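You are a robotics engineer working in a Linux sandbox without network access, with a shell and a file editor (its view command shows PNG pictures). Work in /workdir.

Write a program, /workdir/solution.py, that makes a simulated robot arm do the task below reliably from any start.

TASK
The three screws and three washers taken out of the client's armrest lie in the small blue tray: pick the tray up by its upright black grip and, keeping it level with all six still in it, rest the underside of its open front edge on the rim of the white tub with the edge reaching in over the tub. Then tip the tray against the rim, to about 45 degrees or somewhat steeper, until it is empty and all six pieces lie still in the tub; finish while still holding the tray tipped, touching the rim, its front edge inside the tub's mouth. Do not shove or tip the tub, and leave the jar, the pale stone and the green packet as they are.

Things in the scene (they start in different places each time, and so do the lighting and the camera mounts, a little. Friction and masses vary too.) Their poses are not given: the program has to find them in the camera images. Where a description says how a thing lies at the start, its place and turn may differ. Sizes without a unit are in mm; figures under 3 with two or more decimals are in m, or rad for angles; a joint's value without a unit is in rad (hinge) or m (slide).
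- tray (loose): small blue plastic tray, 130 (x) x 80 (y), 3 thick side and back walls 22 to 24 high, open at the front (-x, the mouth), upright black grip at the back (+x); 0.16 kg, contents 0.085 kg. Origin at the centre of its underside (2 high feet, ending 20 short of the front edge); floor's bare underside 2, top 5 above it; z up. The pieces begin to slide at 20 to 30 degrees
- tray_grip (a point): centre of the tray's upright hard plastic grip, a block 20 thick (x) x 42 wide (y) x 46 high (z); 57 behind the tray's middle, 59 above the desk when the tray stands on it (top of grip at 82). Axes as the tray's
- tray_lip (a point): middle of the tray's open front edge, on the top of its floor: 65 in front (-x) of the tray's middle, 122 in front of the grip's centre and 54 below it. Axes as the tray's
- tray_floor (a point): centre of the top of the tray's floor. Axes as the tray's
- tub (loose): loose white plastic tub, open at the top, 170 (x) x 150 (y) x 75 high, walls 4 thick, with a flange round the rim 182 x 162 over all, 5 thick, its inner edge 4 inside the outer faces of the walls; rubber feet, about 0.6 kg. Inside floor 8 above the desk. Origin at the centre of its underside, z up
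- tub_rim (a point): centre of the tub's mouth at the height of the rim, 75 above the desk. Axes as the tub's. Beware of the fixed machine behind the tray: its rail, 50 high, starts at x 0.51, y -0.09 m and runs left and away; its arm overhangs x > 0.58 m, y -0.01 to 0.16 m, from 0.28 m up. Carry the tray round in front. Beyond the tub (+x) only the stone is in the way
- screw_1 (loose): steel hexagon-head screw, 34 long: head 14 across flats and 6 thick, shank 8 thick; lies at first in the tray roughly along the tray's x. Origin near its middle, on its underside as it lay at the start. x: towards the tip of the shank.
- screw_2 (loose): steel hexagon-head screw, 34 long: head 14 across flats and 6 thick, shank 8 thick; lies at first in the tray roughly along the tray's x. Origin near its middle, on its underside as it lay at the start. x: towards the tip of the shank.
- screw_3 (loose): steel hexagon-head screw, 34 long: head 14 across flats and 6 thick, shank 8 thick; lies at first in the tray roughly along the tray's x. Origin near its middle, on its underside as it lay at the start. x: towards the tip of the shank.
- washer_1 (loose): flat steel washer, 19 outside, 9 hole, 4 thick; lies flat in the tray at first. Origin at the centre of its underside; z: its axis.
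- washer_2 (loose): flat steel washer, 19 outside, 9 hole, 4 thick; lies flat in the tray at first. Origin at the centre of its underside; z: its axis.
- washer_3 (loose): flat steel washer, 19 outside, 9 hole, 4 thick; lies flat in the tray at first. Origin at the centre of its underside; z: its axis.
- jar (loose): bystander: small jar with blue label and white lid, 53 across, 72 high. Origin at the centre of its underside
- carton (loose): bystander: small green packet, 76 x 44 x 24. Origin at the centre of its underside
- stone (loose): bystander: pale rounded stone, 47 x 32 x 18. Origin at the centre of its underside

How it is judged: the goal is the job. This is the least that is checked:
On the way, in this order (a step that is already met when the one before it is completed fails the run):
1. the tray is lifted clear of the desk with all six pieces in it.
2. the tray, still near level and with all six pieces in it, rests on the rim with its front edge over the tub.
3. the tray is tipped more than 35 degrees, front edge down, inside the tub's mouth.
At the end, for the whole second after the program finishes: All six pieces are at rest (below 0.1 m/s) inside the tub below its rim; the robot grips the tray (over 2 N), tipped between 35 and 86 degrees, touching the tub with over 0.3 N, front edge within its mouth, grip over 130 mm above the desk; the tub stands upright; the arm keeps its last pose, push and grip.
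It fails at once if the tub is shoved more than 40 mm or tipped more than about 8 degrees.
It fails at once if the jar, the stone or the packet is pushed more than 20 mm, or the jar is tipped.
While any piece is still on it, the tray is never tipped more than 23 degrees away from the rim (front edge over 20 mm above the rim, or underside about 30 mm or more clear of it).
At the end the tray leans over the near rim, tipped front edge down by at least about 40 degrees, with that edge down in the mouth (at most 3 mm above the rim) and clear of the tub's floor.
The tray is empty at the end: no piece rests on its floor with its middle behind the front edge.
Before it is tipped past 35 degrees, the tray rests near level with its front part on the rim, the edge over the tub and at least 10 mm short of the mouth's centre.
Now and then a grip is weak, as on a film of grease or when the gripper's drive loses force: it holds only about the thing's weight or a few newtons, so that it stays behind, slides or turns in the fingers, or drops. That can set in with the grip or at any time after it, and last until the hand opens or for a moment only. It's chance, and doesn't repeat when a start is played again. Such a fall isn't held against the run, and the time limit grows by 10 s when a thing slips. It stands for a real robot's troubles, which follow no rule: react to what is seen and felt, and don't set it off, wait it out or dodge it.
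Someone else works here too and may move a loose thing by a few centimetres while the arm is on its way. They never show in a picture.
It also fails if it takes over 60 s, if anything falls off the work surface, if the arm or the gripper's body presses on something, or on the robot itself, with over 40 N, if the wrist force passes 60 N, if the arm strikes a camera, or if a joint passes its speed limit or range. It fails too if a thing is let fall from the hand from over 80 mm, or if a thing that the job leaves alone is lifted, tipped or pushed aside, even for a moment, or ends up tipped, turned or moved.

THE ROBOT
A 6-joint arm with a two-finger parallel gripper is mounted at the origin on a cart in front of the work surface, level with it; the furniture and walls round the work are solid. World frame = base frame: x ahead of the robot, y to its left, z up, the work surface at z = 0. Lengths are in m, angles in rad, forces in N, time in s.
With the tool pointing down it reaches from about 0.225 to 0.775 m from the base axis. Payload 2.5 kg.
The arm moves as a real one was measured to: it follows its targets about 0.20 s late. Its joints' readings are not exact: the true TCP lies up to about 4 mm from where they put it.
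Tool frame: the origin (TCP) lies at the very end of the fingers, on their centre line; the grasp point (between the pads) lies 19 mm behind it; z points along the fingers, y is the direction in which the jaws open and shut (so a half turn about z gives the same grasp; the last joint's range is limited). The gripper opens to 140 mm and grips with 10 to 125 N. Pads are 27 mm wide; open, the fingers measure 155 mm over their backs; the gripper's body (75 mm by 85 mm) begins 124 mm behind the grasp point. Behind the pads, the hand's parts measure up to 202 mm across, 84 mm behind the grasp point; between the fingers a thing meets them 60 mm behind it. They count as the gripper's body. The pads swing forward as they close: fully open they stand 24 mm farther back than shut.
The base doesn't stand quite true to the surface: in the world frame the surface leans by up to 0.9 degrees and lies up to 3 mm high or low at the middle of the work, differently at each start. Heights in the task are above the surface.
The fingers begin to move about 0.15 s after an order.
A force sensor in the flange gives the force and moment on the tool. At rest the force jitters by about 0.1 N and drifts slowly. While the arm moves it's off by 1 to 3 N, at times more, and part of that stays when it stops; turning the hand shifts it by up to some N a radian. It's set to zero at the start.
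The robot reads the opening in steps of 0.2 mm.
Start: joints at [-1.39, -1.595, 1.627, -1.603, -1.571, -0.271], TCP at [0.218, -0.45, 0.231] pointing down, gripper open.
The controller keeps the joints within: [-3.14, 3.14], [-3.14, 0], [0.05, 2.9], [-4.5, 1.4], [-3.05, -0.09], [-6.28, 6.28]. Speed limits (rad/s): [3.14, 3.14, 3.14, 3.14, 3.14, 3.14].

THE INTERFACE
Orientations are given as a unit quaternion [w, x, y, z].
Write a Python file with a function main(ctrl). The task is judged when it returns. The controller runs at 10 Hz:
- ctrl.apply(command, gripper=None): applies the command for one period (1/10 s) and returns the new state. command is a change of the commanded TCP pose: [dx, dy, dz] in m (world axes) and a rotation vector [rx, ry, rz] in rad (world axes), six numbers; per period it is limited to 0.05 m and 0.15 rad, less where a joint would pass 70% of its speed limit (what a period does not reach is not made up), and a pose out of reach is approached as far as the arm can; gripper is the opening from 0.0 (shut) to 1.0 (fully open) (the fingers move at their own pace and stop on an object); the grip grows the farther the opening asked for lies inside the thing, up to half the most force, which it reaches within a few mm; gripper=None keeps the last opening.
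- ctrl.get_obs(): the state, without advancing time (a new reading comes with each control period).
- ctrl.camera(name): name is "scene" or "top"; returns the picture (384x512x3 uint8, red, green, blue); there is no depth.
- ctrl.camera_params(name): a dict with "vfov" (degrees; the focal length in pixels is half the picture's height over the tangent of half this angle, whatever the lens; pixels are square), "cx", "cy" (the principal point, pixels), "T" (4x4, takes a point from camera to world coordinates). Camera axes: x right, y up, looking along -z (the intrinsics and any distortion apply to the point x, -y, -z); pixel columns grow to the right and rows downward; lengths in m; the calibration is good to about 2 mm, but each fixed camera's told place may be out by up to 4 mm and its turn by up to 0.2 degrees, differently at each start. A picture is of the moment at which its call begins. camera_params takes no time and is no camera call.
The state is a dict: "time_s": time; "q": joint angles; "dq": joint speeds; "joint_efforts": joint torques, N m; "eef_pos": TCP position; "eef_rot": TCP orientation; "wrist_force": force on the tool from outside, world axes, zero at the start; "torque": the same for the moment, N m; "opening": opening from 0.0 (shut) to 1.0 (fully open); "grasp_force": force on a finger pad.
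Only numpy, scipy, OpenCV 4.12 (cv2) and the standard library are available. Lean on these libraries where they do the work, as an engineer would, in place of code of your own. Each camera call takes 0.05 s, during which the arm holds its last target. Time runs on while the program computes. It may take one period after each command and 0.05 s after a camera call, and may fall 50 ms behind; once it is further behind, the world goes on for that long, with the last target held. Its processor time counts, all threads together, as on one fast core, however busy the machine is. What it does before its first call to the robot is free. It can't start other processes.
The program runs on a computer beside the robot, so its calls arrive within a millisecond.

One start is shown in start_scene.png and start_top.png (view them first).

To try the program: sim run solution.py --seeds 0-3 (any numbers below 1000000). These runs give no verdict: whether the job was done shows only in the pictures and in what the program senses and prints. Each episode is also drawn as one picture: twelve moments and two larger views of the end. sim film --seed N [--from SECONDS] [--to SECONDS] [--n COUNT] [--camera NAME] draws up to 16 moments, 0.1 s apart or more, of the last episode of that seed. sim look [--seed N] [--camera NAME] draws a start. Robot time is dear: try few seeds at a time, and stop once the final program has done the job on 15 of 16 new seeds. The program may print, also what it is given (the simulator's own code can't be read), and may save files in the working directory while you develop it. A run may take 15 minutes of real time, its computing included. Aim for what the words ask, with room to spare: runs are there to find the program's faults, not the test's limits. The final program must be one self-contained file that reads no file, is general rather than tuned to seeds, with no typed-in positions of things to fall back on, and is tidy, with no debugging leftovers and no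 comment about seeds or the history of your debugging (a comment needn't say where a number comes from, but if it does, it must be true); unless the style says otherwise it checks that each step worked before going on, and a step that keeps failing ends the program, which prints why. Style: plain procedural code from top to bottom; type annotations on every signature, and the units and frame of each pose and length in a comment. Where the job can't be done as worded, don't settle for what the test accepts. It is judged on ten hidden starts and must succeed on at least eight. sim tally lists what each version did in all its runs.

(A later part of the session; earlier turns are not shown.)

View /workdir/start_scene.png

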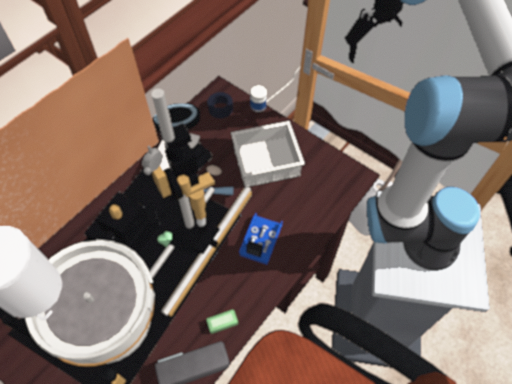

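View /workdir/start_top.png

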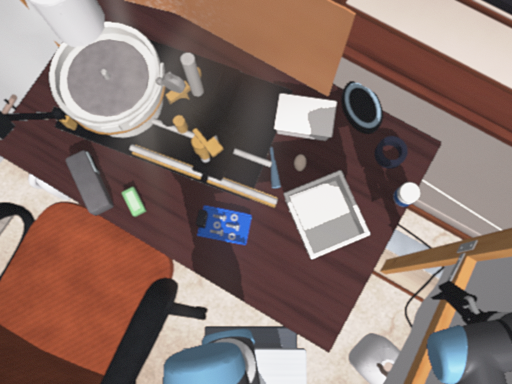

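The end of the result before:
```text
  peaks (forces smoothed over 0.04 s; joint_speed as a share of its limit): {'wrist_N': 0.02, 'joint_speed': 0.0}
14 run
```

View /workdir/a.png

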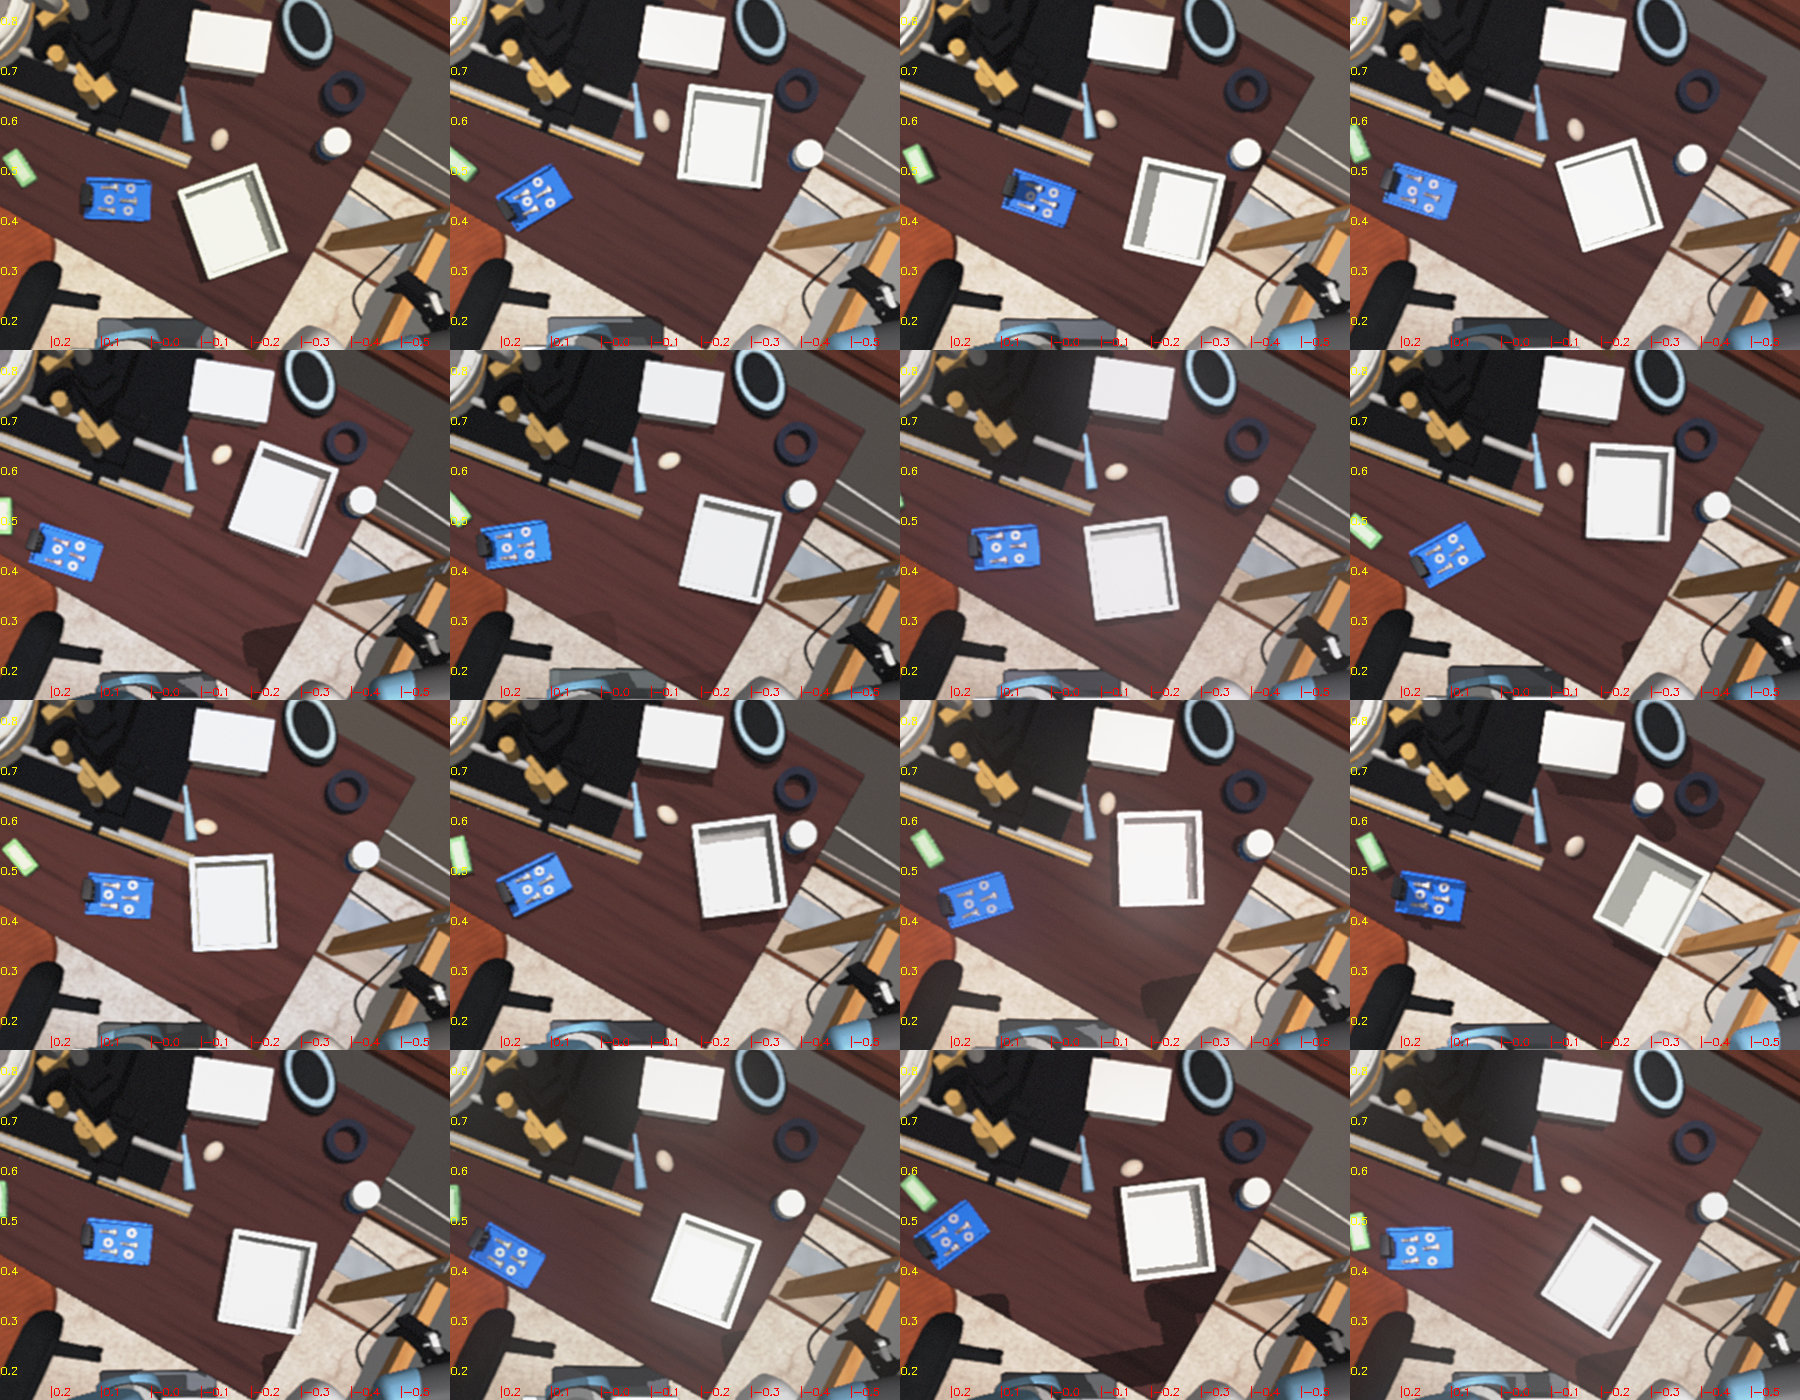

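```bash
cd /workdir; cat > kin.py <<'E'
import numpy as np
def frames(q,p=(0.1625,-0.425,-0.3922,0.1333,0.0997,0.0996)):
    d=[p[0],0,0,p[3],p[4],p[5]];a=[0,p[1],p[2],0,0,0];al=[np.pi/2,0,0,np.pi/2,-np.pi/2,0]
    T=np.diag([-1.,-1,1,1]);out=[]
    for i in range(6):
        c,s=np.cos(q[i]),np.sin(q[i]);ca,sa=np.cos(al[i]),np.sin(al[i])
        T=T@np.array([[c,-s*ca,s*sa,a[i]*c],[s,c*ca,-c*sa,a[i]*s],[0,sa,ca,d[i]],[0,0,0,1]]);out.append(T)
    return out
if __name__=="__main__":
    q=[-1.390308, -1.594476,  1.627188, -1.6035  , -1.570812, -0.271296]
    print(frames(q)[-1].round(4)); print(frames(q,(0.089159,-.425,-.39225,.10915,.09465,.0823))[-1].round(4))
E
python3 kin.py
python3 -c "
import cv2,numpy as np,pickle,glob,os
fs=sorted(glob.glob('d/s_*.pkl'),key=os.path.getmtime)
ims=[]
for f in fs:
    d=pickle.load(open(f,'rb'))
    for n in ('top','scene'):
        im=d[n].astype(int); s=im[...,2]-im[...,1]
        m=(s>60).astype('u1');k,l,st,c=cv2.connectedComponentsWithStats(m);i=1+st[1:,4].argmax()
        print(n,np.percentile(s[l==i],[10,50,90]),sorted(st[1:,4])[-3:],end=' | ')
        u,v=c[i].astype(int);ims.append(cv2.resize(d[n][v-36:v+36,u-36:u+36,::-1],None,fx=3,fy=3,interpolation=cv2.INTER_CUBIC))
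    print()
cv2.imwrite('a.png',np.vstack([np.hstack(ims[i:i+8]) for i in range(0,32,8)]))
d=pickle.load(open(fs[0],'rb'))
cv2.imwrite('b.png',cv2.resize(np.hstack([d['top'],d['scene']])[...,::-1],None,fx=2,fy=2))"
```

View /workdir/a.png

View /workdir/b.png

```text
[[-0.8997 -0.4366 -0.      0.2176]
 [-0.4366  0.8997  0.     -0.4499]
 [ 0.      0.     -1.      0.475 ]
 [ 0.      0.      0.      1.    ]]
[[-0.8997 -0.4366 -0.      0.1929]
 [-0.4366  0.8997  0.     -0.4493]
 [ 0.      0.     -1.      0.4189]
 [ 0.      0.      0.      1.    ]]
top [ 72.  99. 105.] [np.int32(5), np.int32(5), np.int32(1185)] | scene [ 74.2 102.  107. ] [np.int32(873)] | 
top [ 73. 101. 106.] [np.int32(3), np.int32(3), np.int32(1093)] | scene [ 71.1  99.  110. ] [np.int32(1), np.int32(6), np.int32(962)] | 
top [ 71. 101. 106.] [np.int32(4), np.int32(4), np.int32(1023)] | scene [ 72. 102. 118.] [np.int32(917)] | 
top [76. 91. 97.] [np.int32(3), np.int32(3), np.int32(1143)] | scene [ 73.  98. 106.] [np.int32(1), np.int32(2), np.int32(990)] | 
top [ 78.  91. 102.] [np.int32(3), np.int32(3), np.int32(1188)] | scene [ 74. 103. 108.] [np.int32(2), np.int32(5), np.int32(1074)] | 
top [74. 88. 97.] [np.int32(4), np.int32(4), np.int32(1181)] | scene [ 73.7 102.  108. ] [np.int32(1), np.int32(3), np.int32(998)] | 
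top [72. 89. 97.] [np.int32(2), np.int32(3), np.int32(1123)] | scene [ 74. 110. 117.] [np.int32(1), np.int32(910)] | 
top [ 83.  98. 108.] [np.int32(3), np.int32(5), np.int32(1243)] | scene [ 76. 110. 117.] [np.int32(3), np.int32(4), np.int32(991)] | 
top [72. 92. 98.] [np.int32(3), np.int32(3), np.int32(1118)] | scene [ 71.  91. 101.] [np.int32(789)] | 
top [70.9 88.  98. ] [np.int32(2), np.int32(2), np.int32(1050)] | scene [ 75. 105. 114.] [np.int32(1), np.int32(1), np.int32(955)] | 
top [ 79.  98. 101.] [np.int32(4), np.int32(4), np.int32(1187)] | scene [72. 91. 96.] [np.int32(1), np.int32(2), np.int32(942)] | 
top [ 73. 100. 116.] [np.int32(3), np.int32(3), np.int32(1191)] | scene [ 70. 103. 120.] [np.int32(1), np.int32(1015)] | 
top [75.6 85.  96.4] [np.int32(2), np.int32(2), np.int32(1127)] | scene [ 75. 106. 111.] [np.int32(898)] | 
top [ 77.9  97.  101. ] [np.int32(3), np.int32(3), np.int32(1180)] | scene [ 73. 101. 107.] [np.int32(1), np.int32(2), np.int32(1063)] | 
top [ 77.4 105.  109. ] [np.int32(4), np.int32(5), np.int32(1165)] | scene [ 69.  96. 104.] [np.int32(2), np.int32(2), np.int32(932)] | 
top [72. 79. 88.] [np.int32(2), np.int32(2), np.int32(1160)] | scene [71. 80. 91.] [np.int32(2), np.int32(3), np.int32(979)] |
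```

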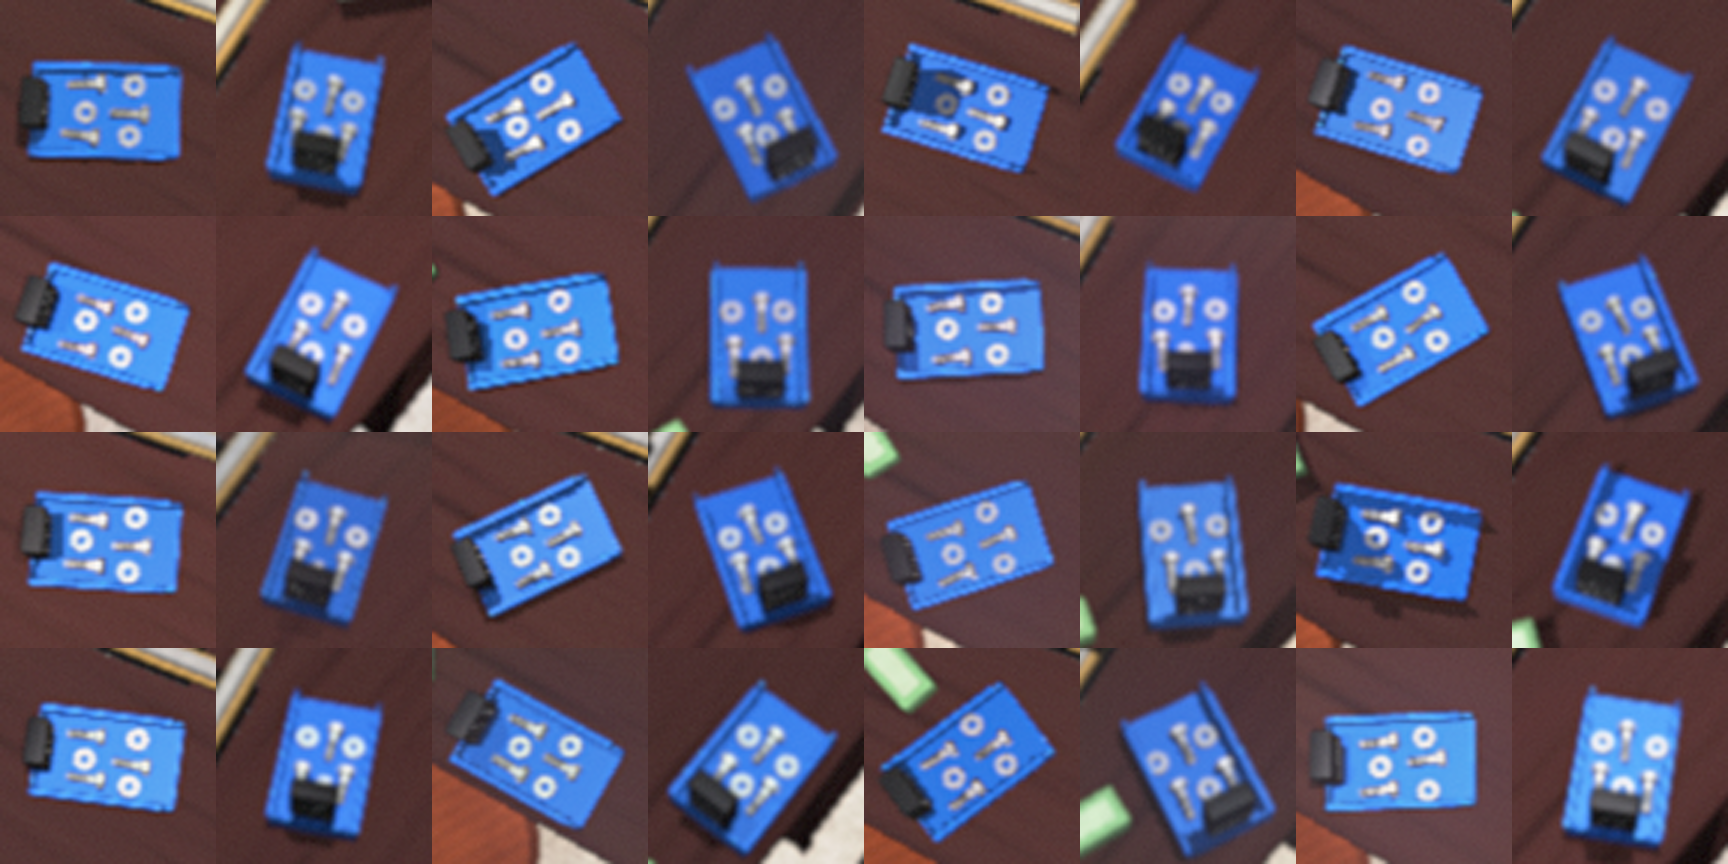

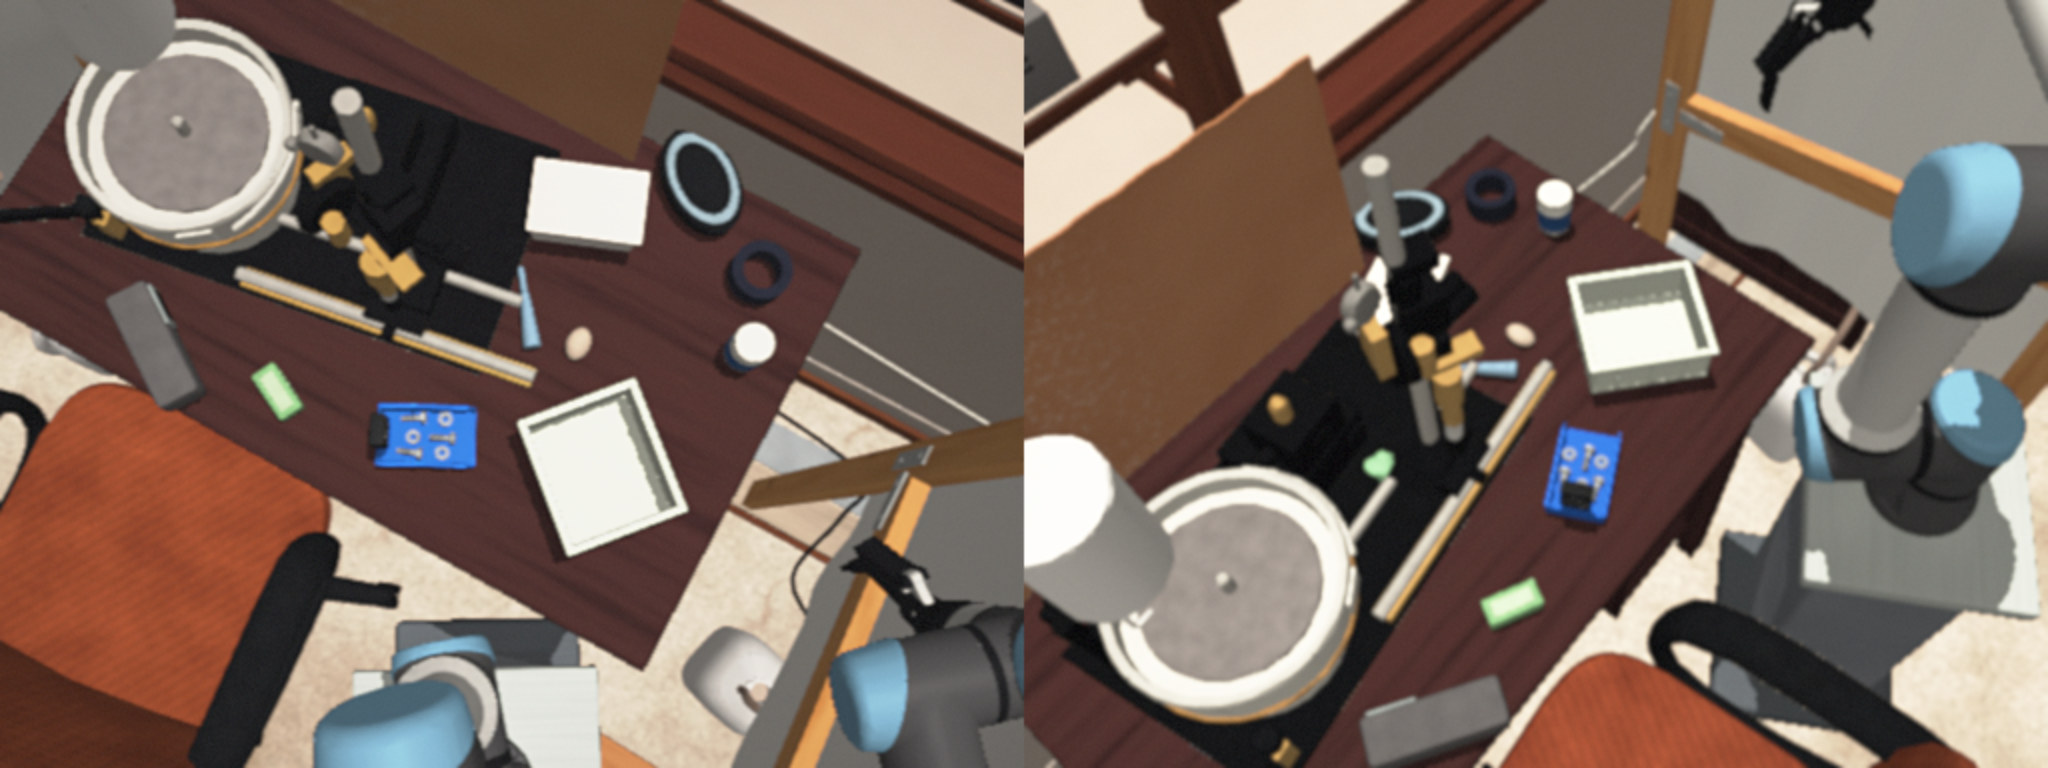

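```bash
cd /workdir; cat > vis.py <<'E'
import itertools
from typing import Any
import cv2
import numpy as np
from scipy.spatial.transform import Rotation
cv2.setNumThreads(1)
TRAY_BOXES = np.array([[[-65,-40,2],[65,40,5]],[[-65,-40,2],[65,-37,23]],[[-65,37,2],[65,40,23]],[[62,-40,2],[65,40,24]]])/1000
GRIP_BOX = np.array([[47,-21,36],[67,21,82]])/1000
TUB_BOXES = np.array([[[-85,-75,2],[85,75,70]],[[-91,-81,70],[91,81,75]]])/1000
def make_pose(p, rv):
    T=np.eye(4);T[:3,:3]=Rotation.from_rotvec(rv).as_matrix();T[:3,3]=p;return T
def transform(T,p): return np.asarray(p)@T[:3,:3].T+T[:3,3]
def make_view(img,p):
    rgb=img.astype(np.float32)
    return dict(rgb=img,f=img.shape[0]/2/np.tan(np.radians(p["vfov"])/2),c=np.array([p["cx"],p["cy"]]),T=np.array(p["T"]),
      blue=rgb[...,2]-rgb[...,1]-45, white=np.minimum(np.minimum(rgb[...,0],rgb[...,1]),rgb[...,2])-110)
def project(v,P):
    q=(P-v["T"][:3,3])@v["T"][:3,:3]
    return v["c"]+v["f"]*q[...,:2]*[1,-1]/-q[...,2:]
def sample(ch,px):
    return cv2.remap(ch,px.astype(np.float32),None,cv2.INTER_LINEAR,borderMode=cv2.BORDER_REPLICATE)
def corners(b): return np.array(list(itertools.product(*b.T)))
def edge_points(boxes):
    pts,dirs=[],[]
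    for b in boxes:
        for a,c in itertools.combinations(corners(b),2):
            L=np.linalg.norm(c-a)
            if np.count_nonzero(c-a)==1 and L>0.015:
                s=np.arange(0.005,L-0.004,0.004)
                pts.append(a+np.outer(s,(c-a)/L));dirs.append(np.tile((c-a)/L,(len(s),1)))
    return np.vstack(pts),np.vstack(dirs)
def covered(v,solids,px,margin=0.):
    hit=np.zeros(len(px),bool)
    for s in solids:
        h=cv2.convexHull(project(v,s).astype(np.float32))[:,0]
        e=np.roll(h,-1,0)-h;n=np.c_[e[:,1],-e[:,0]]/np.linalg.norm(e,axis=1)[:,None]
        hit|=((px@n.T-(h*n).sum(1))<margin).all(1)
    return hit
def fit(views,boxes,ch,pose,free,hiders,reaches=(6,4,3,2,2)):
    pts,dirs=edge_points(boxes); start=pose
    free=np.array(free,bool)
    for reach in reaches:
        rows,res=[],[];total=0
        solids=[transform(pose,corners(b)) for b in boxes]
        for v in views:
            px=project(v,transform(pose,pts));t=project(v,transform(pose,pts+1e-3*dirs))-px
            n=np.c_[t[:,1],-t[:,0]]/(np.linalg.norm(t,axis=1)[:,None]+1e-9)
            a,b=covered(v,solids,px+.2*n),covered(v,solids,px-.2*n)
            n[a]*=-1
            keep=(a!=b)&~covered(v,hiders(pose),px,1.5)
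            if not keep.any(): continue
            p,px,n=pts[keep],px[keep],n[keep];total+=len(p)
            s=np.arange(-reach,reach+.1,.5)
            pr=sample(v[ch],px[:,None]+s[None,:,None]*n[:,None])
            fall=(pr[:,:-1]>0)&(pr[:,1:]<=0)
            at=np.where(fall,s[:-1]+.5*pr[:,:-1]/np.maximum(pr[:,:-1]-pr[:,1:],1e-6),np.inf)
            r=at[np.arange(len(p)),np.abs(at).argmin(1)];ok=np.isfinite(r)
            J=[((project(v,transform(pose@make_pose(d[:3],d[3:]),p))-px)*n).sum(1)/1e-4 for d in 1e-4*np.eye(6)[free]]
            rows.append(np.c_[np.array(J).T,np.ones(len(p))][ok]);res.append(r[ok])
        if not rows: return pose,0,0
        A,r=np.vstack(rows),np.concatenate(res)
        damp=np.diag(np.r_[np.array([50,50,50,3,3,3.])[free],2.]**2)
        x=np.zeros(A.shape[1]);
        for k in range(4):
            w=1/(1+((r-A@x)/(reach/4 if k else reach))**2)
            x=np.linalg.solve(A.T@(A*w[:,None])+damp,A.T@(w*r))
        d=np.zeros(6);d[free]=x[:-1];pose=pose@make_pose(d[:3],d[3:])
    return pose,np.sum(np.abs(r-A@x)<.8)/total,(total,x[-1])
def search(v,ch,size,z,yaws):
    st=.005
    xs,ys=np.arange(.1,.8,st),np.arange(-.55,.45,st)
    X,Y=np.meshgrid(xs,ys,indexing="ij")
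    m=(sample(v[ch],project(v,np.dstack([X,Y,X*0+z])))>0).astype(np.float32)
    g=np.arange(-int(np.hypot(*size)/2/st)-4,int(np.hypot(*size)/2/st)+5)*st
    U,V=np.meshgrid(g,g,indexing="ij");best=(-9,)
    for a in yaws:
        d=np.maximum(abs(U*np.cos(a)+V*np.sin(a))-size[0]/2,abs(V*np.cos(a)-U*np.sin(a))-size[1]/2)
        i,o=d<0,(d>0)&(d<.02)
        r=cv2.filter2D(m,-1,(i/i.sum()-.5*o/o.sum()).astype(np.float32),borderType=cv2.BORDER_CONSTANT)
        k=np.unravel_index(r.argmax(),r.shape)
        if r[k]>best[0]:best=(r[k],make_pose([X[k],Y[k],0],[0,0,a]))
    return best
def yaw(T): return np.arctan2(T[1,0],T[0,0])
def draw(v,pose,boxes,c=None,k=4,h=60):
    c=project(v,pose[:3,3]+[0,0,.03]).astype(int) if c is None else c
    im=cv2.getRectSubPix(v["rgb"],(2*h+1,2*h+1),(float(c[0]),float(c[1])))[...,::-1]
    im=cv2.resize(im,None,fx=k,fy=k,interpolation=cv2.INTER_CUBIC)
    for p in (project(v,transform(pose,edge_points(boxes)[0]))-c+h+.5)*k: cv2.circle(im,(int(p[0]),int(p[1])),0,(0,0,255))
    return im
if __name__=="__main__":
    import pickle,glob,os,time
    np.set_printoptions(precision=1,suppress=True,linewidth=200)
    ims=[]
    for f in sorted(glob.glob('d/s_*.pkl'),key=os.path.getmtime):
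        d=pickle.load(open(f,'rb'));vs=[make_view(d[n],d[n+'_p']) for n in('top','scene')]
        t0=time.process_time()
        s1,tray=search(vs[0],'blue',(.13,.08),.012,np.radians(np.arange(0,180,10)))
        s2,tub=search(vs[0],'white',(.182,.162),.075,np.radians(np.arange(-90,90,7.5)))
        t1=time.process_time()
        for nm,pose,boxes,ch,hid in(('tray',tray,TRAY_BOXES,'blue',lambda p:[transform(p,corners(GRIP_BOX))]),('tub',tub,TUB_BOXES,'white',lambda p:[])):
            o=[fit([v],boxes,ch,pose,[1,1,0,0,0,1],hid) for v in vs]
            j=fit(vs,boxes,ch,o[0][0],[1]*6,hid)
            print(nm,'%.2f'%(s1 if nm=='tray' else s2),o[0][0][:2,3]*1e3,'%.1f'%np.degrees(yaw(o[0][0])),'diff',(o[1][0]-o[0][0])[:2,3]*1e3,'%.1f'%np.degrees(yaw(o[1][0])-yaw(o[0][0])),['%.2f %.2f'%(x[1],x[2][1]) for x in o],'z %.1f'%(j[0][2,3]*1e3),np.degrees(j[0][2,:2]),end=' | ')
            ims+= [draw(v,x[0],boxes,k=2,h=55) for v,x in zip(vs,o)]
        print('%.2f %.2f'%(t1-t0,time.process_time()-t1))
    cv2.imwrite('a.png',np.vstack([np.hstack(ims[i:i+8]) for i in range(0,64,8)]))
    d=pickle.load(open(sorted(glob.glob('d/s_*.pkl'),key=os.path.getmtime)[0],'rb'));vs=[make_view(d[n],d[n+'_p']) for n in('top','scene')]
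    from scipy.optimize import least_squares
    for a,b in(((455,229),(323,53)),((268,172),(245,184))):
        print(least_squares(lambda P:np.r_[project(vs[0],P)-a,project(vs[1],P)-b],[.4,-.4,0]).x*1e3)
E
OMP_NUM_THREADS=1 python3 vis.py
```

View /workdir/a.png

```text
tray 0.78 [452.9  66. ] 87.6 diff [ 4.4 -7.6] -0.2 ['0.97 0.80', '0.86 1.19'] z 5.0 [ 2.2 -0.6] | tub 0.89 [ 404.2 -161.5] 19.6 diff [ 4.5 -4.7] 0.4 ['1.00 0.55', '0.80 -0.14'] z 1.1 [ 2.5 -7.1] | 0.08 0.06
tray 0.69 [457.2 133.5] 121.5 diff [-9.9 -3.7] 0.0 ['0.97 0.80', '0.94 0.57'] z 31.4 [0.3 1.2] | tub 0.94 [ 570.1 -243.1] -7.2 diff [-9.9  0.2] -0.1 ['1.00 0.60', '0.90 0.40'] z 3.0 [2.1 3.2] | 0.07 0.05
tray 0.71 [454.7  22.8] 71.5 diff [-4.3  5. ] -0.2 ['0.99 0.86', '0.99 0.55'] z -11.4 [ 0.3 -3.7] | tub 0.89 [ 421.7 -242.7] -12.7 diff [-3.6  9.2] 0.2 ['0.99 0.69', '0.85 0.56'] z -17.7 [-1.6 -3.3] | 0.07 0.05
tray 0.75 [468.2 162.5] 72.7 diff [2.3 0.3] 0.0 ['0.96 0.85', '0.80 0.60'] z 2.2 [6.6 2. ] | tub 0.92 [ 453.7 -213.9] 17.0 diff [3.3 3.7] -0.1 ['1.00 0.70', '0.74 0.78'] z -13.1 [ 0.9 -3.9] | 0.07 0.05
tray 0.74 [446.8 170.9] 72.3 diff [ 2.5 -5.4] -0.0 ['0.96 0.99', '0.77 0.87'] z 11.0 [7.  2.7] | tub 0.87 [ 544.5 -261.4] -20.0 diff [ 8.3 -4.5] 0.5 ['0.79 0.42', '0.55 -0.43'] z 3.1 [-0.   2.8] | 0.07 0.05
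tray 0.74 [463.  170.4] 98.5 diff [ 2.4 -8.1] 0.5 ['0.98 0.69', '0.79 1.15'] z -1.4 [16.9 -5.8] | tub 0.87 [ 447.3 -253.8] -13.1 diff [ 4.2 -7.9] 0.3 ['1.00 0.68', '0.59 0.68'] z 18.4 [3.1 4.2] | 0.08 0.05
tray 0.76 [457.4  90.2] 94.6 diff [ 2.7 -6.8] -0.3 ['0.98 0.78', '0.86 1.38'] z -7.9 [17.1 -5.3] | tub 0.94 [ 409.9 -160.1] 7.4 diff [ 4.1 -3.2] 0.4 ['1.00 0.89', '0.79 0.56'] z -5.7 [-1.1 -6.6] | 0.07 0.06
tray 0.74 [442.8 107.2] 119.5 diff [-4.2 -3.5] -0.3 ['0.99 0.83', '0.73 0.83'] z 17.6 [-2.2 -2. ] | tub 0.88 [ 558.4 -253.9] -2.8 diff [-6.9 -0.1] -1.5 ['0.97 0.57', '0.67 0.35'] z 3.4 [5.5 3.7] | 0.07 0.05
tray 0.73 [459.7  63. ] 85.1 diff [ 4.8 -5.4] -0.2 ['0.97 0.70', '0.75 0.76'] z 4.8 [5.9 0.6] | tub 0.91 [ 439.  -161.9] 2.5 diff [ 5.9 -0.8] 0.0 ['0.98 0.74', '0.75 0.84'] z -9.0 [  1.2 -19.4] | 0.07 0.06
tray 0.69 [484.4 133.2] 116.5 diff [-6.4 -2.3] 0.1 ['0.95 0.55', '0.81 0.92'] z 21.0 [ 0.3 -8.3] | tub 0.85 [ 510.6 -273.3] 7.4 diff [-6.6  5.1] -0.1 ['0.99 0.41', '0.70 0.95'] z 5.3 [3.3 3. ] | 0.08 0.06
tray 0.76 [452.4 149.6] 106.6 diff [-0.2 -5.5] -0.0 ['0.98 0.77', '0.86 0.99'] z 7.0 [ 6.3 -2.8] | tub 0.97 [ 525.7 -216.4] 1.5 diff [-1.8 -1.2] 0.0 ['1.00 0.78', '0.76 0.36'] z 3.9 [0.6 3.6] | 0.07 0.05
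tray 0.71 [459.3 141.5] 80.5 diff [1.4 1. ] -0.2 ['0.98 0.82', '0.99 0.92'] z -2.2 [1.4 0.5] | tub 0.79 [ 454.3 -294.4] -27.9 diff [ 2.4 -2.9] 1.1 ['0.76 -0.05', '0.72 0.18'] z 2.9 [ 3.1 -0.3] | 0.07 0.05
tray 0.75 [468.8  64.9] 84.5 diff [ -1.3 -10.8] -0.1 ['0.98 0.76', '0.81 1.14'] z 15.5 [6.8 0.8] | tub 0.83 [ 381.9 -228.9] -10.2 diff [-0.8 -9.2] 0.3 ['0.95 0.72', '0.66 0.71'] z 16.7 [2.  3.7] | 0.07 0.05
tray 0.74 [439.6 188.8] 60.1 diff [-5.6 -4.8] -0.0 ['0.96 1.15', '0.87 0.74'] z 0.6 [18.6 -1.3] | tub 0.94 [ 404.7 -208.4] -20.0 diff [-3.8 -4.1] 0.1 ['1.00 0.91', '0.70 0.25'] z 10.0 [-2.8 -1.1] | 0.07 0.05
tray 0.71 [484.  199.2] 126.7 diff [ 3.5 -3.4] -0.2 ['0.99 0.55', '0.82 0.62'] z -0.3 [-2.5 -5.9] | tub 0.91 [ 483.4 -230.6] 6.9 diff [ 3.8 -3.5] 0.0 ['1.00 0.70', '0.85 0.80'] z 5.9 [2.7 1.4] | 0.07 0.05
tray 0.75 [455.7 164. ] 91.8 diff [-1.6 -6.2] -0.1 ['0.97 0.63', '0.87 1.17'] z 11.0 [ 7.  -0.1] | tub 0.91 [ 390.7 -198.4] -32.9 diff [-0.4 -0.3] -0.2 ['1.00 0.78', '0.53 -0.29'] z -5.9 [-0.8  0. ] | 0.07 0.05
[ 406.  -544.8  101.1]
[577.1 -84.7   2.9]
```

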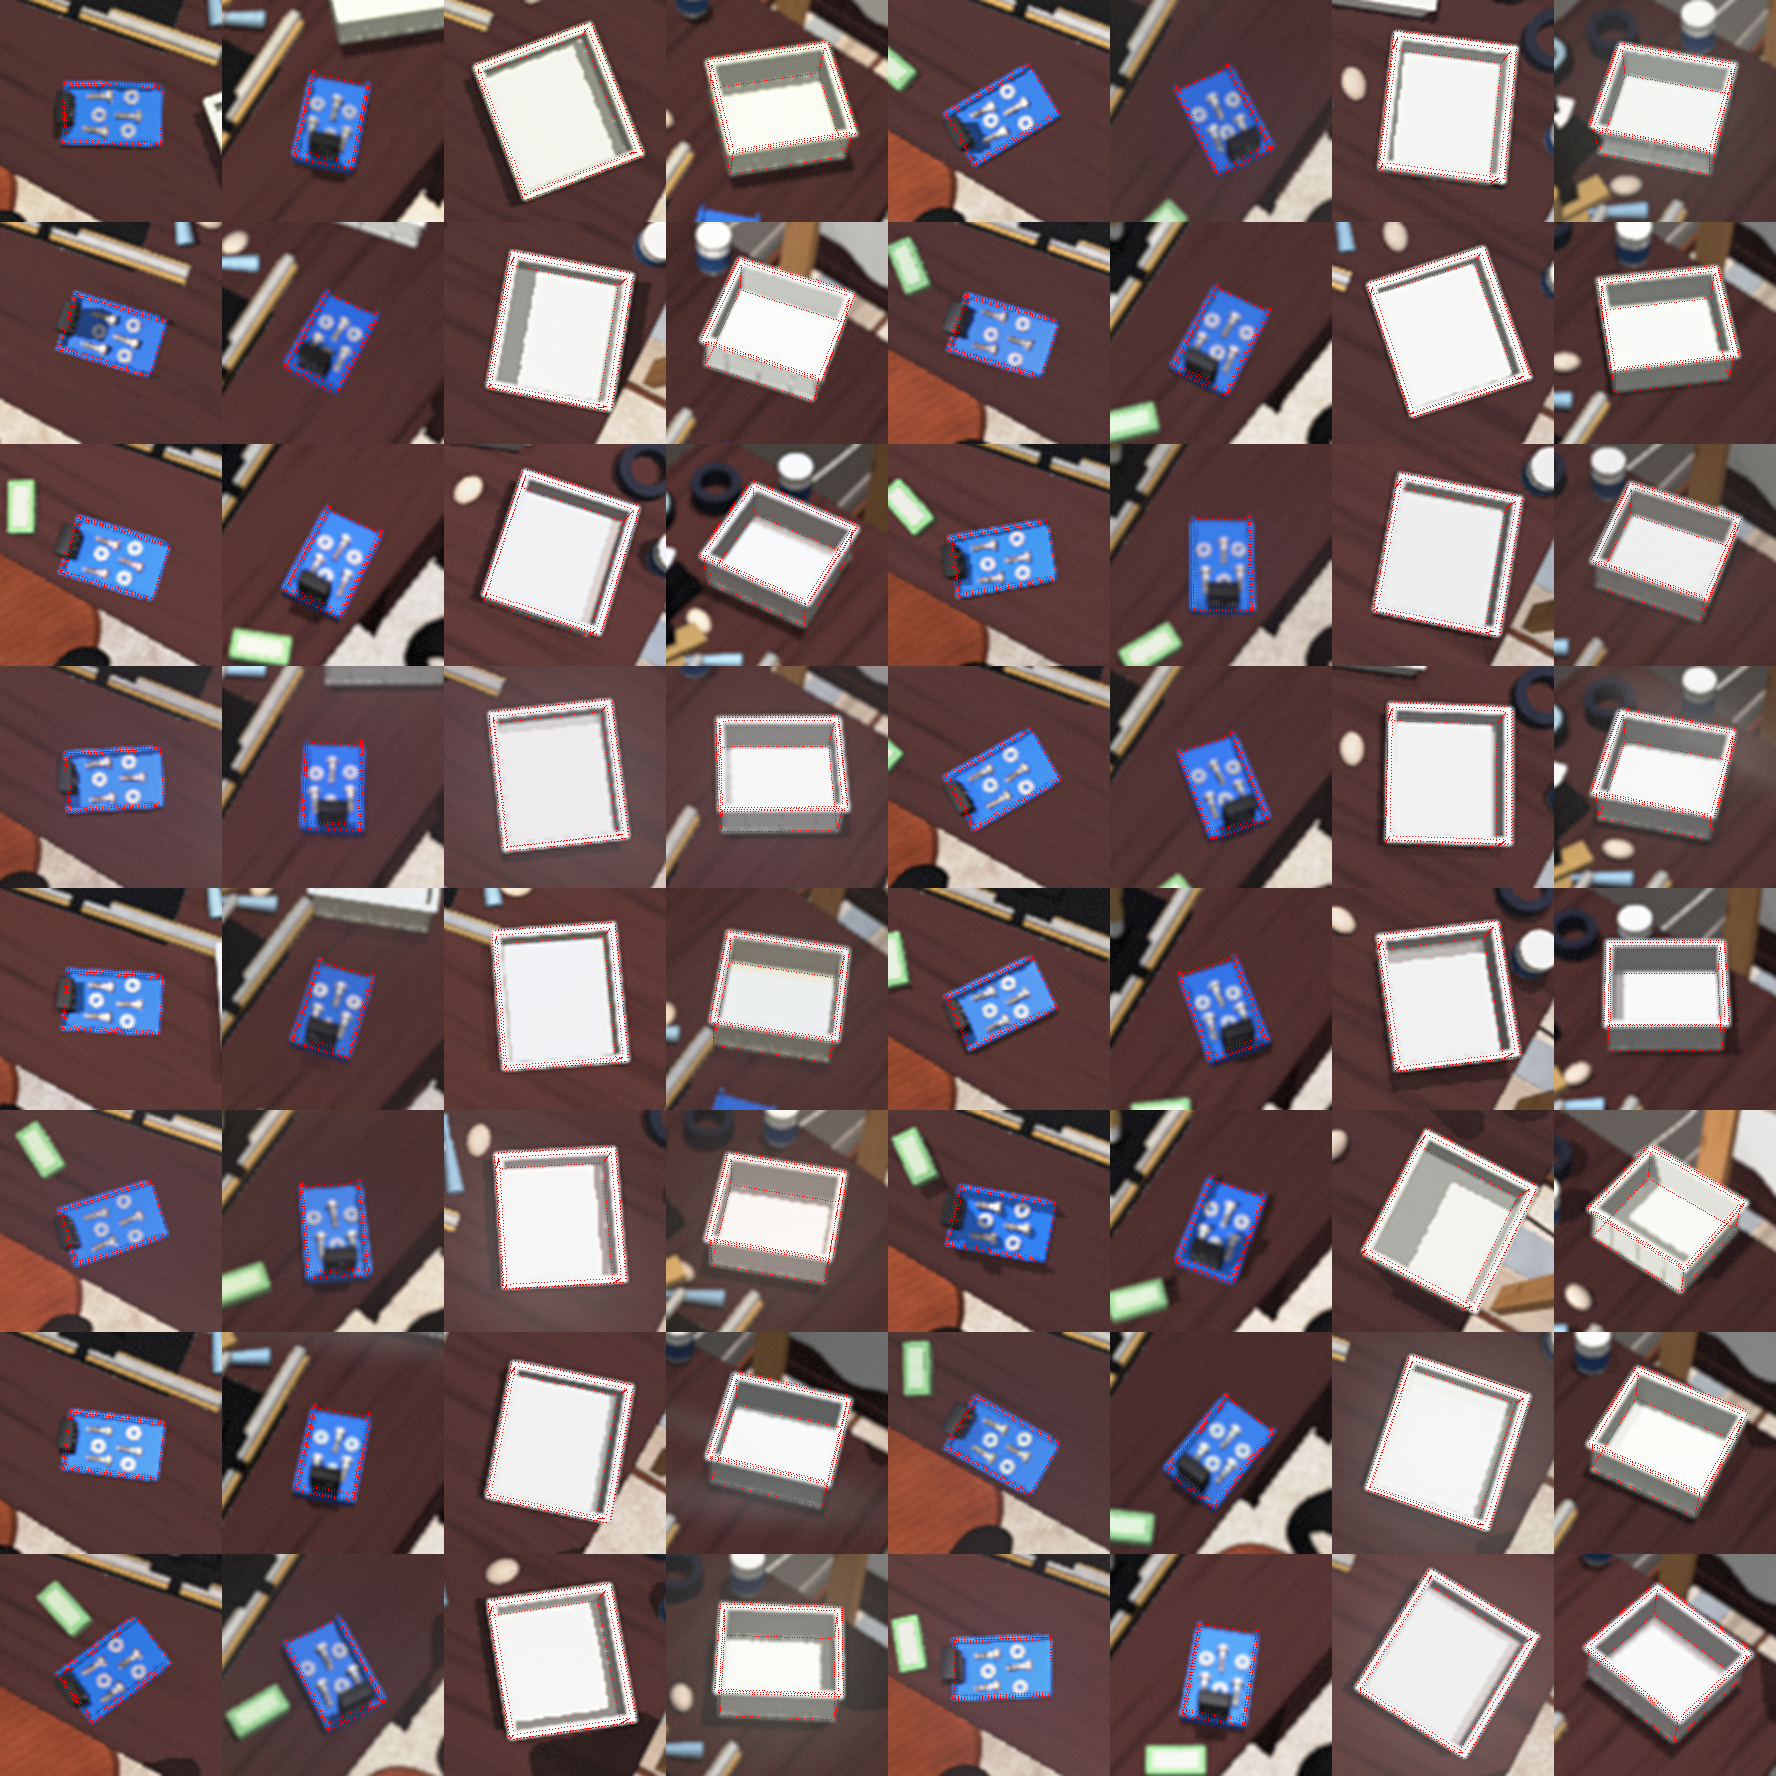

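```bash
cd /workdir; python3 - <<'E'
s=open('vis.py').read()
a=s.index("            s=np.arange(-reach");b=s.index("            J=[")
s=s[:a]+'''            s=np.arange(-reach-1,reach+1.1,.25)
            pr=sample(v[ch],px[:,None]+s[None,:,None]*n[:,None])
            drop=np.maximum(pr[:,:-8]-pr[:,8:],0);s=s[4:-4]
            k=(drop*np.exp(-.25*(s/reach)**2)).argmax(1);top=drop[np.arange(len(p)),k]
            w=np.maximum(drop-.6*top[:,None],0)*(np.abs(s-s[k][:,None])<1.6)
            r=(w@s)/(w.sum(1)+1e-9);ok=(top>25)&(np.abs(s[k])<reach)
            LOG.append((p[ok],r[ok]))
'''+s[b:]
s=s.replace("TUB_BOXES = np.array([[[-85,-75,2],[85,75,70]],[[-91,-81,70],[91,81,75]]])/1000","LOG=[]\nTUB_BOXES = np.array([[[-91,-81,73],[91,81,75]]])/1000")
s=s.replace("            j=fit(","            if nm=='tray': RES.append((LOG[-6],LOG[-1]))\n            j=fit(").replace("    ims=[]","    ims=[];RES=[]")
s+='''
    for c in (0,1):
        P=np.vstack([r[c][0] for r in RES])*1000;R=np.concatenate([r[c][1] for r in RES])
        keys={}
        for p,r in zip(P.round(3),R):
            k=(p[0] if abs(p[0]) in(65,62) else 'x%d'%(p[0]//33),p[1] if abs(p[1]) in(40,37) else 'y%d'%(abs(p[1])//20),p[2] if p[2] in(2,5,23,24) else 'z');keys.setdefault(str([str(x) for x in k]),[]).append(r)
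        for k in sorted(keys):
            if len(keys[k])>20:print(c,k,len(keys[k]),'%.2f %.2f'%(np.median(keys[k]),np.std(keys[k])))
'''
open('vis.py','w').write(s)
E
OMP_NUM_THREADS=1 python3 vis.py
```

```text
tray 0.78 [452.9  65.8] 87.6 diff [ 4.6 -3.7] -0.3 ['0.98 0.71', '0.88 1.04'] z 4.1 [3.8 2.6] | tub 0.89 [ 404.2 -161.5] 19.6 diff [ 6.7 -1.3] 0.2 ['1.00 0.27', '1.00 0.29'] z -16.6 [-2.   2.2] | 0.09 0.06
tray 0.69 [457.2 133.6] 121.5 diff [-10.7  -2.9] 0.0 ['0.99 0.70', '0.98 0.51'] z 31.5 [0.6 1.7] | tub 0.94 [ 568.2 -243.2] -7.1 diff [-9.2  1.7] 0.1 ['1.00 0.50', '1.00 0.36'] z -1.2 [-0.2  1.4] | 0.07 0.05
tray 0.71 [454.8  22.9] 71.5 diff [-3.9  5.2] -0.3 ['1.00 0.81', '1.00 0.49'] z -12.3 [ 0.9 -3.4] | tub 0.89 [ 421.6 -242.9] -12.7 diff [-2.9 10.2] 0.4 ['1.00 0.38', '0.99 0.25'] z -16.6 [-1.8  1.4] | 0.07 0.05
tray 0.75 [468.1 162.3] 72.7 diff [3.  1.5] -0.0 ['0.98 0.81', '0.92 0.60'] z -0.2 [5.3 3.3] | tub 0.92 [ 453.7 -213.8] 17.0 diff [3.4 3.8] -0.1 ['1.00 0.38', '1.00 0.39'] z -8.1 [0.7 0.3] | 0.07 0.05
tray 0.74 [446.8 170.7] 72.4 diff [ 3.3 -3.6] 0.0 ['0.98 0.96', '0.93 0.81'] z 8.3 [5.8 1.4] | tub 0.87 [ 543.5 -261.2] -19.9 diff [6.2 0.4] 0.2 ['1.00 0.25', '1.00 0.35'] z -3.8 [-1.3  0. ] | 0.08 0.06
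tray 0.74 [463.  170.3] 98.5 diff [ 1.9 -6. ] 0.3 ['0.98 0.70', '0.86 1.06'] z 9.3 [ 6.8 -3.8] | tub 0.87 [ 447.1 -253.9] -13.1 diff [ 4.5 -6.3] 0.7 ['1.00 0.39', '1.00 0.53'] z 8.9 [-1.6 -0.6] | 0.08 0.05
tray 0.76 [457.4  90. ] 94.7 diff [ 2.5 -3.4] -0.5 ['0.99 0.69', '0.87 1.07'] z 0.8 [ 9.3 -7. ] | tub 0.94 [ 409.8 -160.1] 7.4 diff [ 2.5 -1.2] 0.0 ['1.00 0.38', '1.00 0.55'] z 1.1 [-0.3 -0. ] | 0.07 0.05
tray 0.74 [442.8 107.1] 119.5 diff [-5.1 -1.8] -0.3 ['1.00 0.76', '0.91 0.60'] z 17.3 [-1.9  1.2] | tub 0.88 [ 556.7 -254.1] -2.9 diff [-4.7  3.2] -0.0 ['1.00 0.47', '1.00 0.31'] z -5.0 [-1.3  1.1] | 0.07 0.05
tray 0.73 [459.7  62.9] 85.2 diff [ 5.2 -1.9] -0.2 ['0.99 0.69', '0.83 0.77'] z -0.4 [1.6 0.6] | tub 0.91 [ 439. -162.] 2.5 diff [ 5.9 -0.3] 0.1 ['1.00 0.42', '1.00 0.40'] z 0.5 [-0.3  0.1] | 0.08 0.06
tray 0.69 [484.5 133.1] 116.4 diff [-8.1  1.4] 0.0 ['1.00 0.56', '0.86 0.69'] z 20.9 [ 0.1 -4. ] | tub 0.85 [ 510.4 -271.9] 7.3 diff [-6.5  3.8] 0.2 ['1.00 0.41', '1.00 0.47'] z -7.1 [-0.7 -0.1] | 0.07 0.05
tray 0.76 [452.4 149.6] 106.6 diff [-1.  -1.6] -0.3 ['0.98 0.65', '0.92 0.80'] z 3.9 [ 2.7 -2.5] | tub 0.97 [ 525.6 -216.6] 1.5 diff [-0.2  1. ] 0.1 ['1.00 0.37', '1.00 0.33'] z -1.7 [-0.5  1. ] | 0.07 0.05
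tray 0.71 [459.2 141.5] 80.7 diff [1.4 1. ] -0.1 ['1.00 0.68', '1.00 0.74'] z -2.0 [ 2.1 -0.8] | tub 0.79 [ 451.9 -294.4] -27.8 diff [ 2.6 -0.3] 0.2 ['1.00 0.15', '0.93 0.37'] z -0.3 [ 0.9 -0.6] | 0.07 0.05
tray 0.75 [468.8  64.6] 84.5 diff [-0.9 -5.5] 0.2 ['0.98 0.76', '0.89 0.88'] z 11.6 [4.2 2.9] | tub 0.83 [ 381.9 -228.6] -10.3 diff [ 0.4 -5.5] 0.1 ['1.00 0.40', '1.00 0.59'] z 8.5 [ 0.5 -0.5] | 0.07 0.05
tray 0.74 [439.6 188.8] 60.1 diff [-4.3 -3.2] 0.0 ['0.96 1.05', '0.97 0.69'] z 1.9 [ 4.4 -0.4] | tub 0.94 [ 404.7 -208.3] -19.9 diff [-4.2 -0.3] 0.2 ['1.00 0.36', '1.00 0.52'] z 1.9 [-0.2  0.4] | 0.07 0.05
tray 0.71 [484.1 199.1] 126.7 diff [ 2.5 -2.4] -0.4 ['1.00 0.43', '0.95 0.56'] z 0.7 [ 0.6 -7.8] | tub 0.91 [ 483.4 -230. ] 6.8 diff [ 3.5 -1. ] -0.1 ['1.00 0.52', '1.00 0.43'] z 0.7 [0.6 0.6] | 0.07 0.05
tray 0.75 [455.6 163.8] 91.7 diff [-1.8 -4. ] 0.1 ['0.98 0.68', '0.88 1.13'] z 10.4 [ 7.  -0.1] | tub 0.91 [ 390.7 -198.1] -32.9 diff [-1.1  3.9] -0.3 ['1.00 0.18', '1.00 0.03'] z -6.1 [-0.1  1.4] | 0.07 0.05
[ 406.  -544.8  101.1]
[577.1 -84.7   2.9]
0 ['-65.0', '-37.0', 'z'] 23 0.29 0.19
0 ['-65.0', '-40.0', 'z'] 48 -0.10 0.24
0 ['-65.0', '37.0', 'z'] 22 0.70 0.20
0 ['-65.0', '40.0', 'z'] 30 0.54 0.47
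0 ['-65.0', 'y0', '2.0'] 160 0.70 0.14
0 ['-65.0', 'y0', '5.0'] 160 0.76 0.17
0 ['-65.0', 'y1', '2.0'] 128 0.68 0.16
0 ['-65.0', 'y1', '5.0'] 128 0.73 0.19
0 ['65.0', '40.0', 'z'] 110 0.72 0.22
0 ['65.0', 'y1', '24.0'] 61 0.46 0.21
0 ['x-1', '-40.0', '23.0'] 128 0.83 0.16
0 ['x-1', '40.0', '2.0'] 240 0.75 0.16
0 ['x-1', '40.0', '5.0'] 112 0.88 0.13
0 ['x-2', '-40.0', '23.0'] 112 0.66 0.29
0 ['x-2', '40.0', '2.0'] 210 0.66 0.24
0 ['x-2', '40.0', '5.0'] 98 0.80 0.23
0 ['x0', '-40.0', '23.0'] 144 0.88 0.16
0 ['x0', '40.0', '2.0'] 270 0.71 0.17
0 ['x0', '40.0', '5.0'] 126 0.83 0.14
0 ['x1', '-40.0', '23.0'] 109 0.89 0.16
0 ['x1', '40.0', '2.0'] 210 0.70 0.15
0 ['x1', '40.0', '5.0'] 98 0.82 0.12
1 ['-65.0', '-37.0', 'z'] 30 0.61 0.22
1 ['-65.0', '-40.0', 'z'] 21 0.69 0.21
1 ['-65.0', '37.0', 'z'] 27 0.59 0.31
1 ['-65.0', '40.0', 'z'] 29 0.78 0.17
1 ['-65.0', 'y0', '5.0'] 160 -0.04 0.22
1 ['-65.0', 'y1', '5.0'] 124 -0.03 0.24
1 ['65.0', '-40.0', 'z'] 81 0.61 0.35
1 ['65.0', '40.0', 'z'] 73 0.56 0.40
1 ['65.0', 'y0', '2.0'] 320 0.70 0.26
1 ['65.0', 'y1', '2.0'] 256 -0.14 0.60
1 ['x-1', '-40.0', '2.0'] 112 0.74 0.27
1 ['x-1', '-40.0', '23.0'] 88 1.14 0.18
1 ['x-1', '-40.0', '5.0'] 56 0.85 0.20
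1 ['x-1', '40.0', '2.0'] 144 0.84 0.23
1 ['x-1', '40.0', '23.0'] 72 1.12 0.19
1 ['x-1', '40.0', '5.0'] 72 0.94 0.17
1 ['x-2', '-40.0', '2.0'] 98 0.71 0.26
1 ['x-2', '-40.0', '23.0'] 78 1.00 0.23
1 ['x-2', '-40.0', '5.0'] 49 0.83 0.20
1 ['x-2', '40.0', '2.0'] 126 0.82 0.22
1 ['x-2', '40.0', '23.0'] 64 0.96 0.26
1 ['x-2', '40.0', '5.0'] 63 0.91 0.17
1 ['x0', '-40.0', '2.0'] 126 0.71 0.27
1 ['x0', '-40.0', '23.0'] 99 1.11 0.19
1 ['x0', '-40.0', '5.0'] 63 0.83 0.20
1 ['x0', '40.0', '2.0'] 162 0.84 0.25
1 ['x0', '40.0', '23.0'] 81 1.15 0.20
1 ['x0', '40.0', '5.0'] 81 0.93 0.19
1 ['x1', '-40.0', '2.0'] 98 0.72 0.27
1 ['x1', '-40.0', '23.0'] 77 1.15 0.19
1 ['x1', '-40.0', '5.0'] 49 0.84 0.21
1 ['x1', '40.0', '2.0'] 126 0.81 0.23
1 ['x1', '40.0', '23.0'] 63 1.16 0.22
1 ['x1', '40.0', '5.0'] 63 0.90 0.17
```

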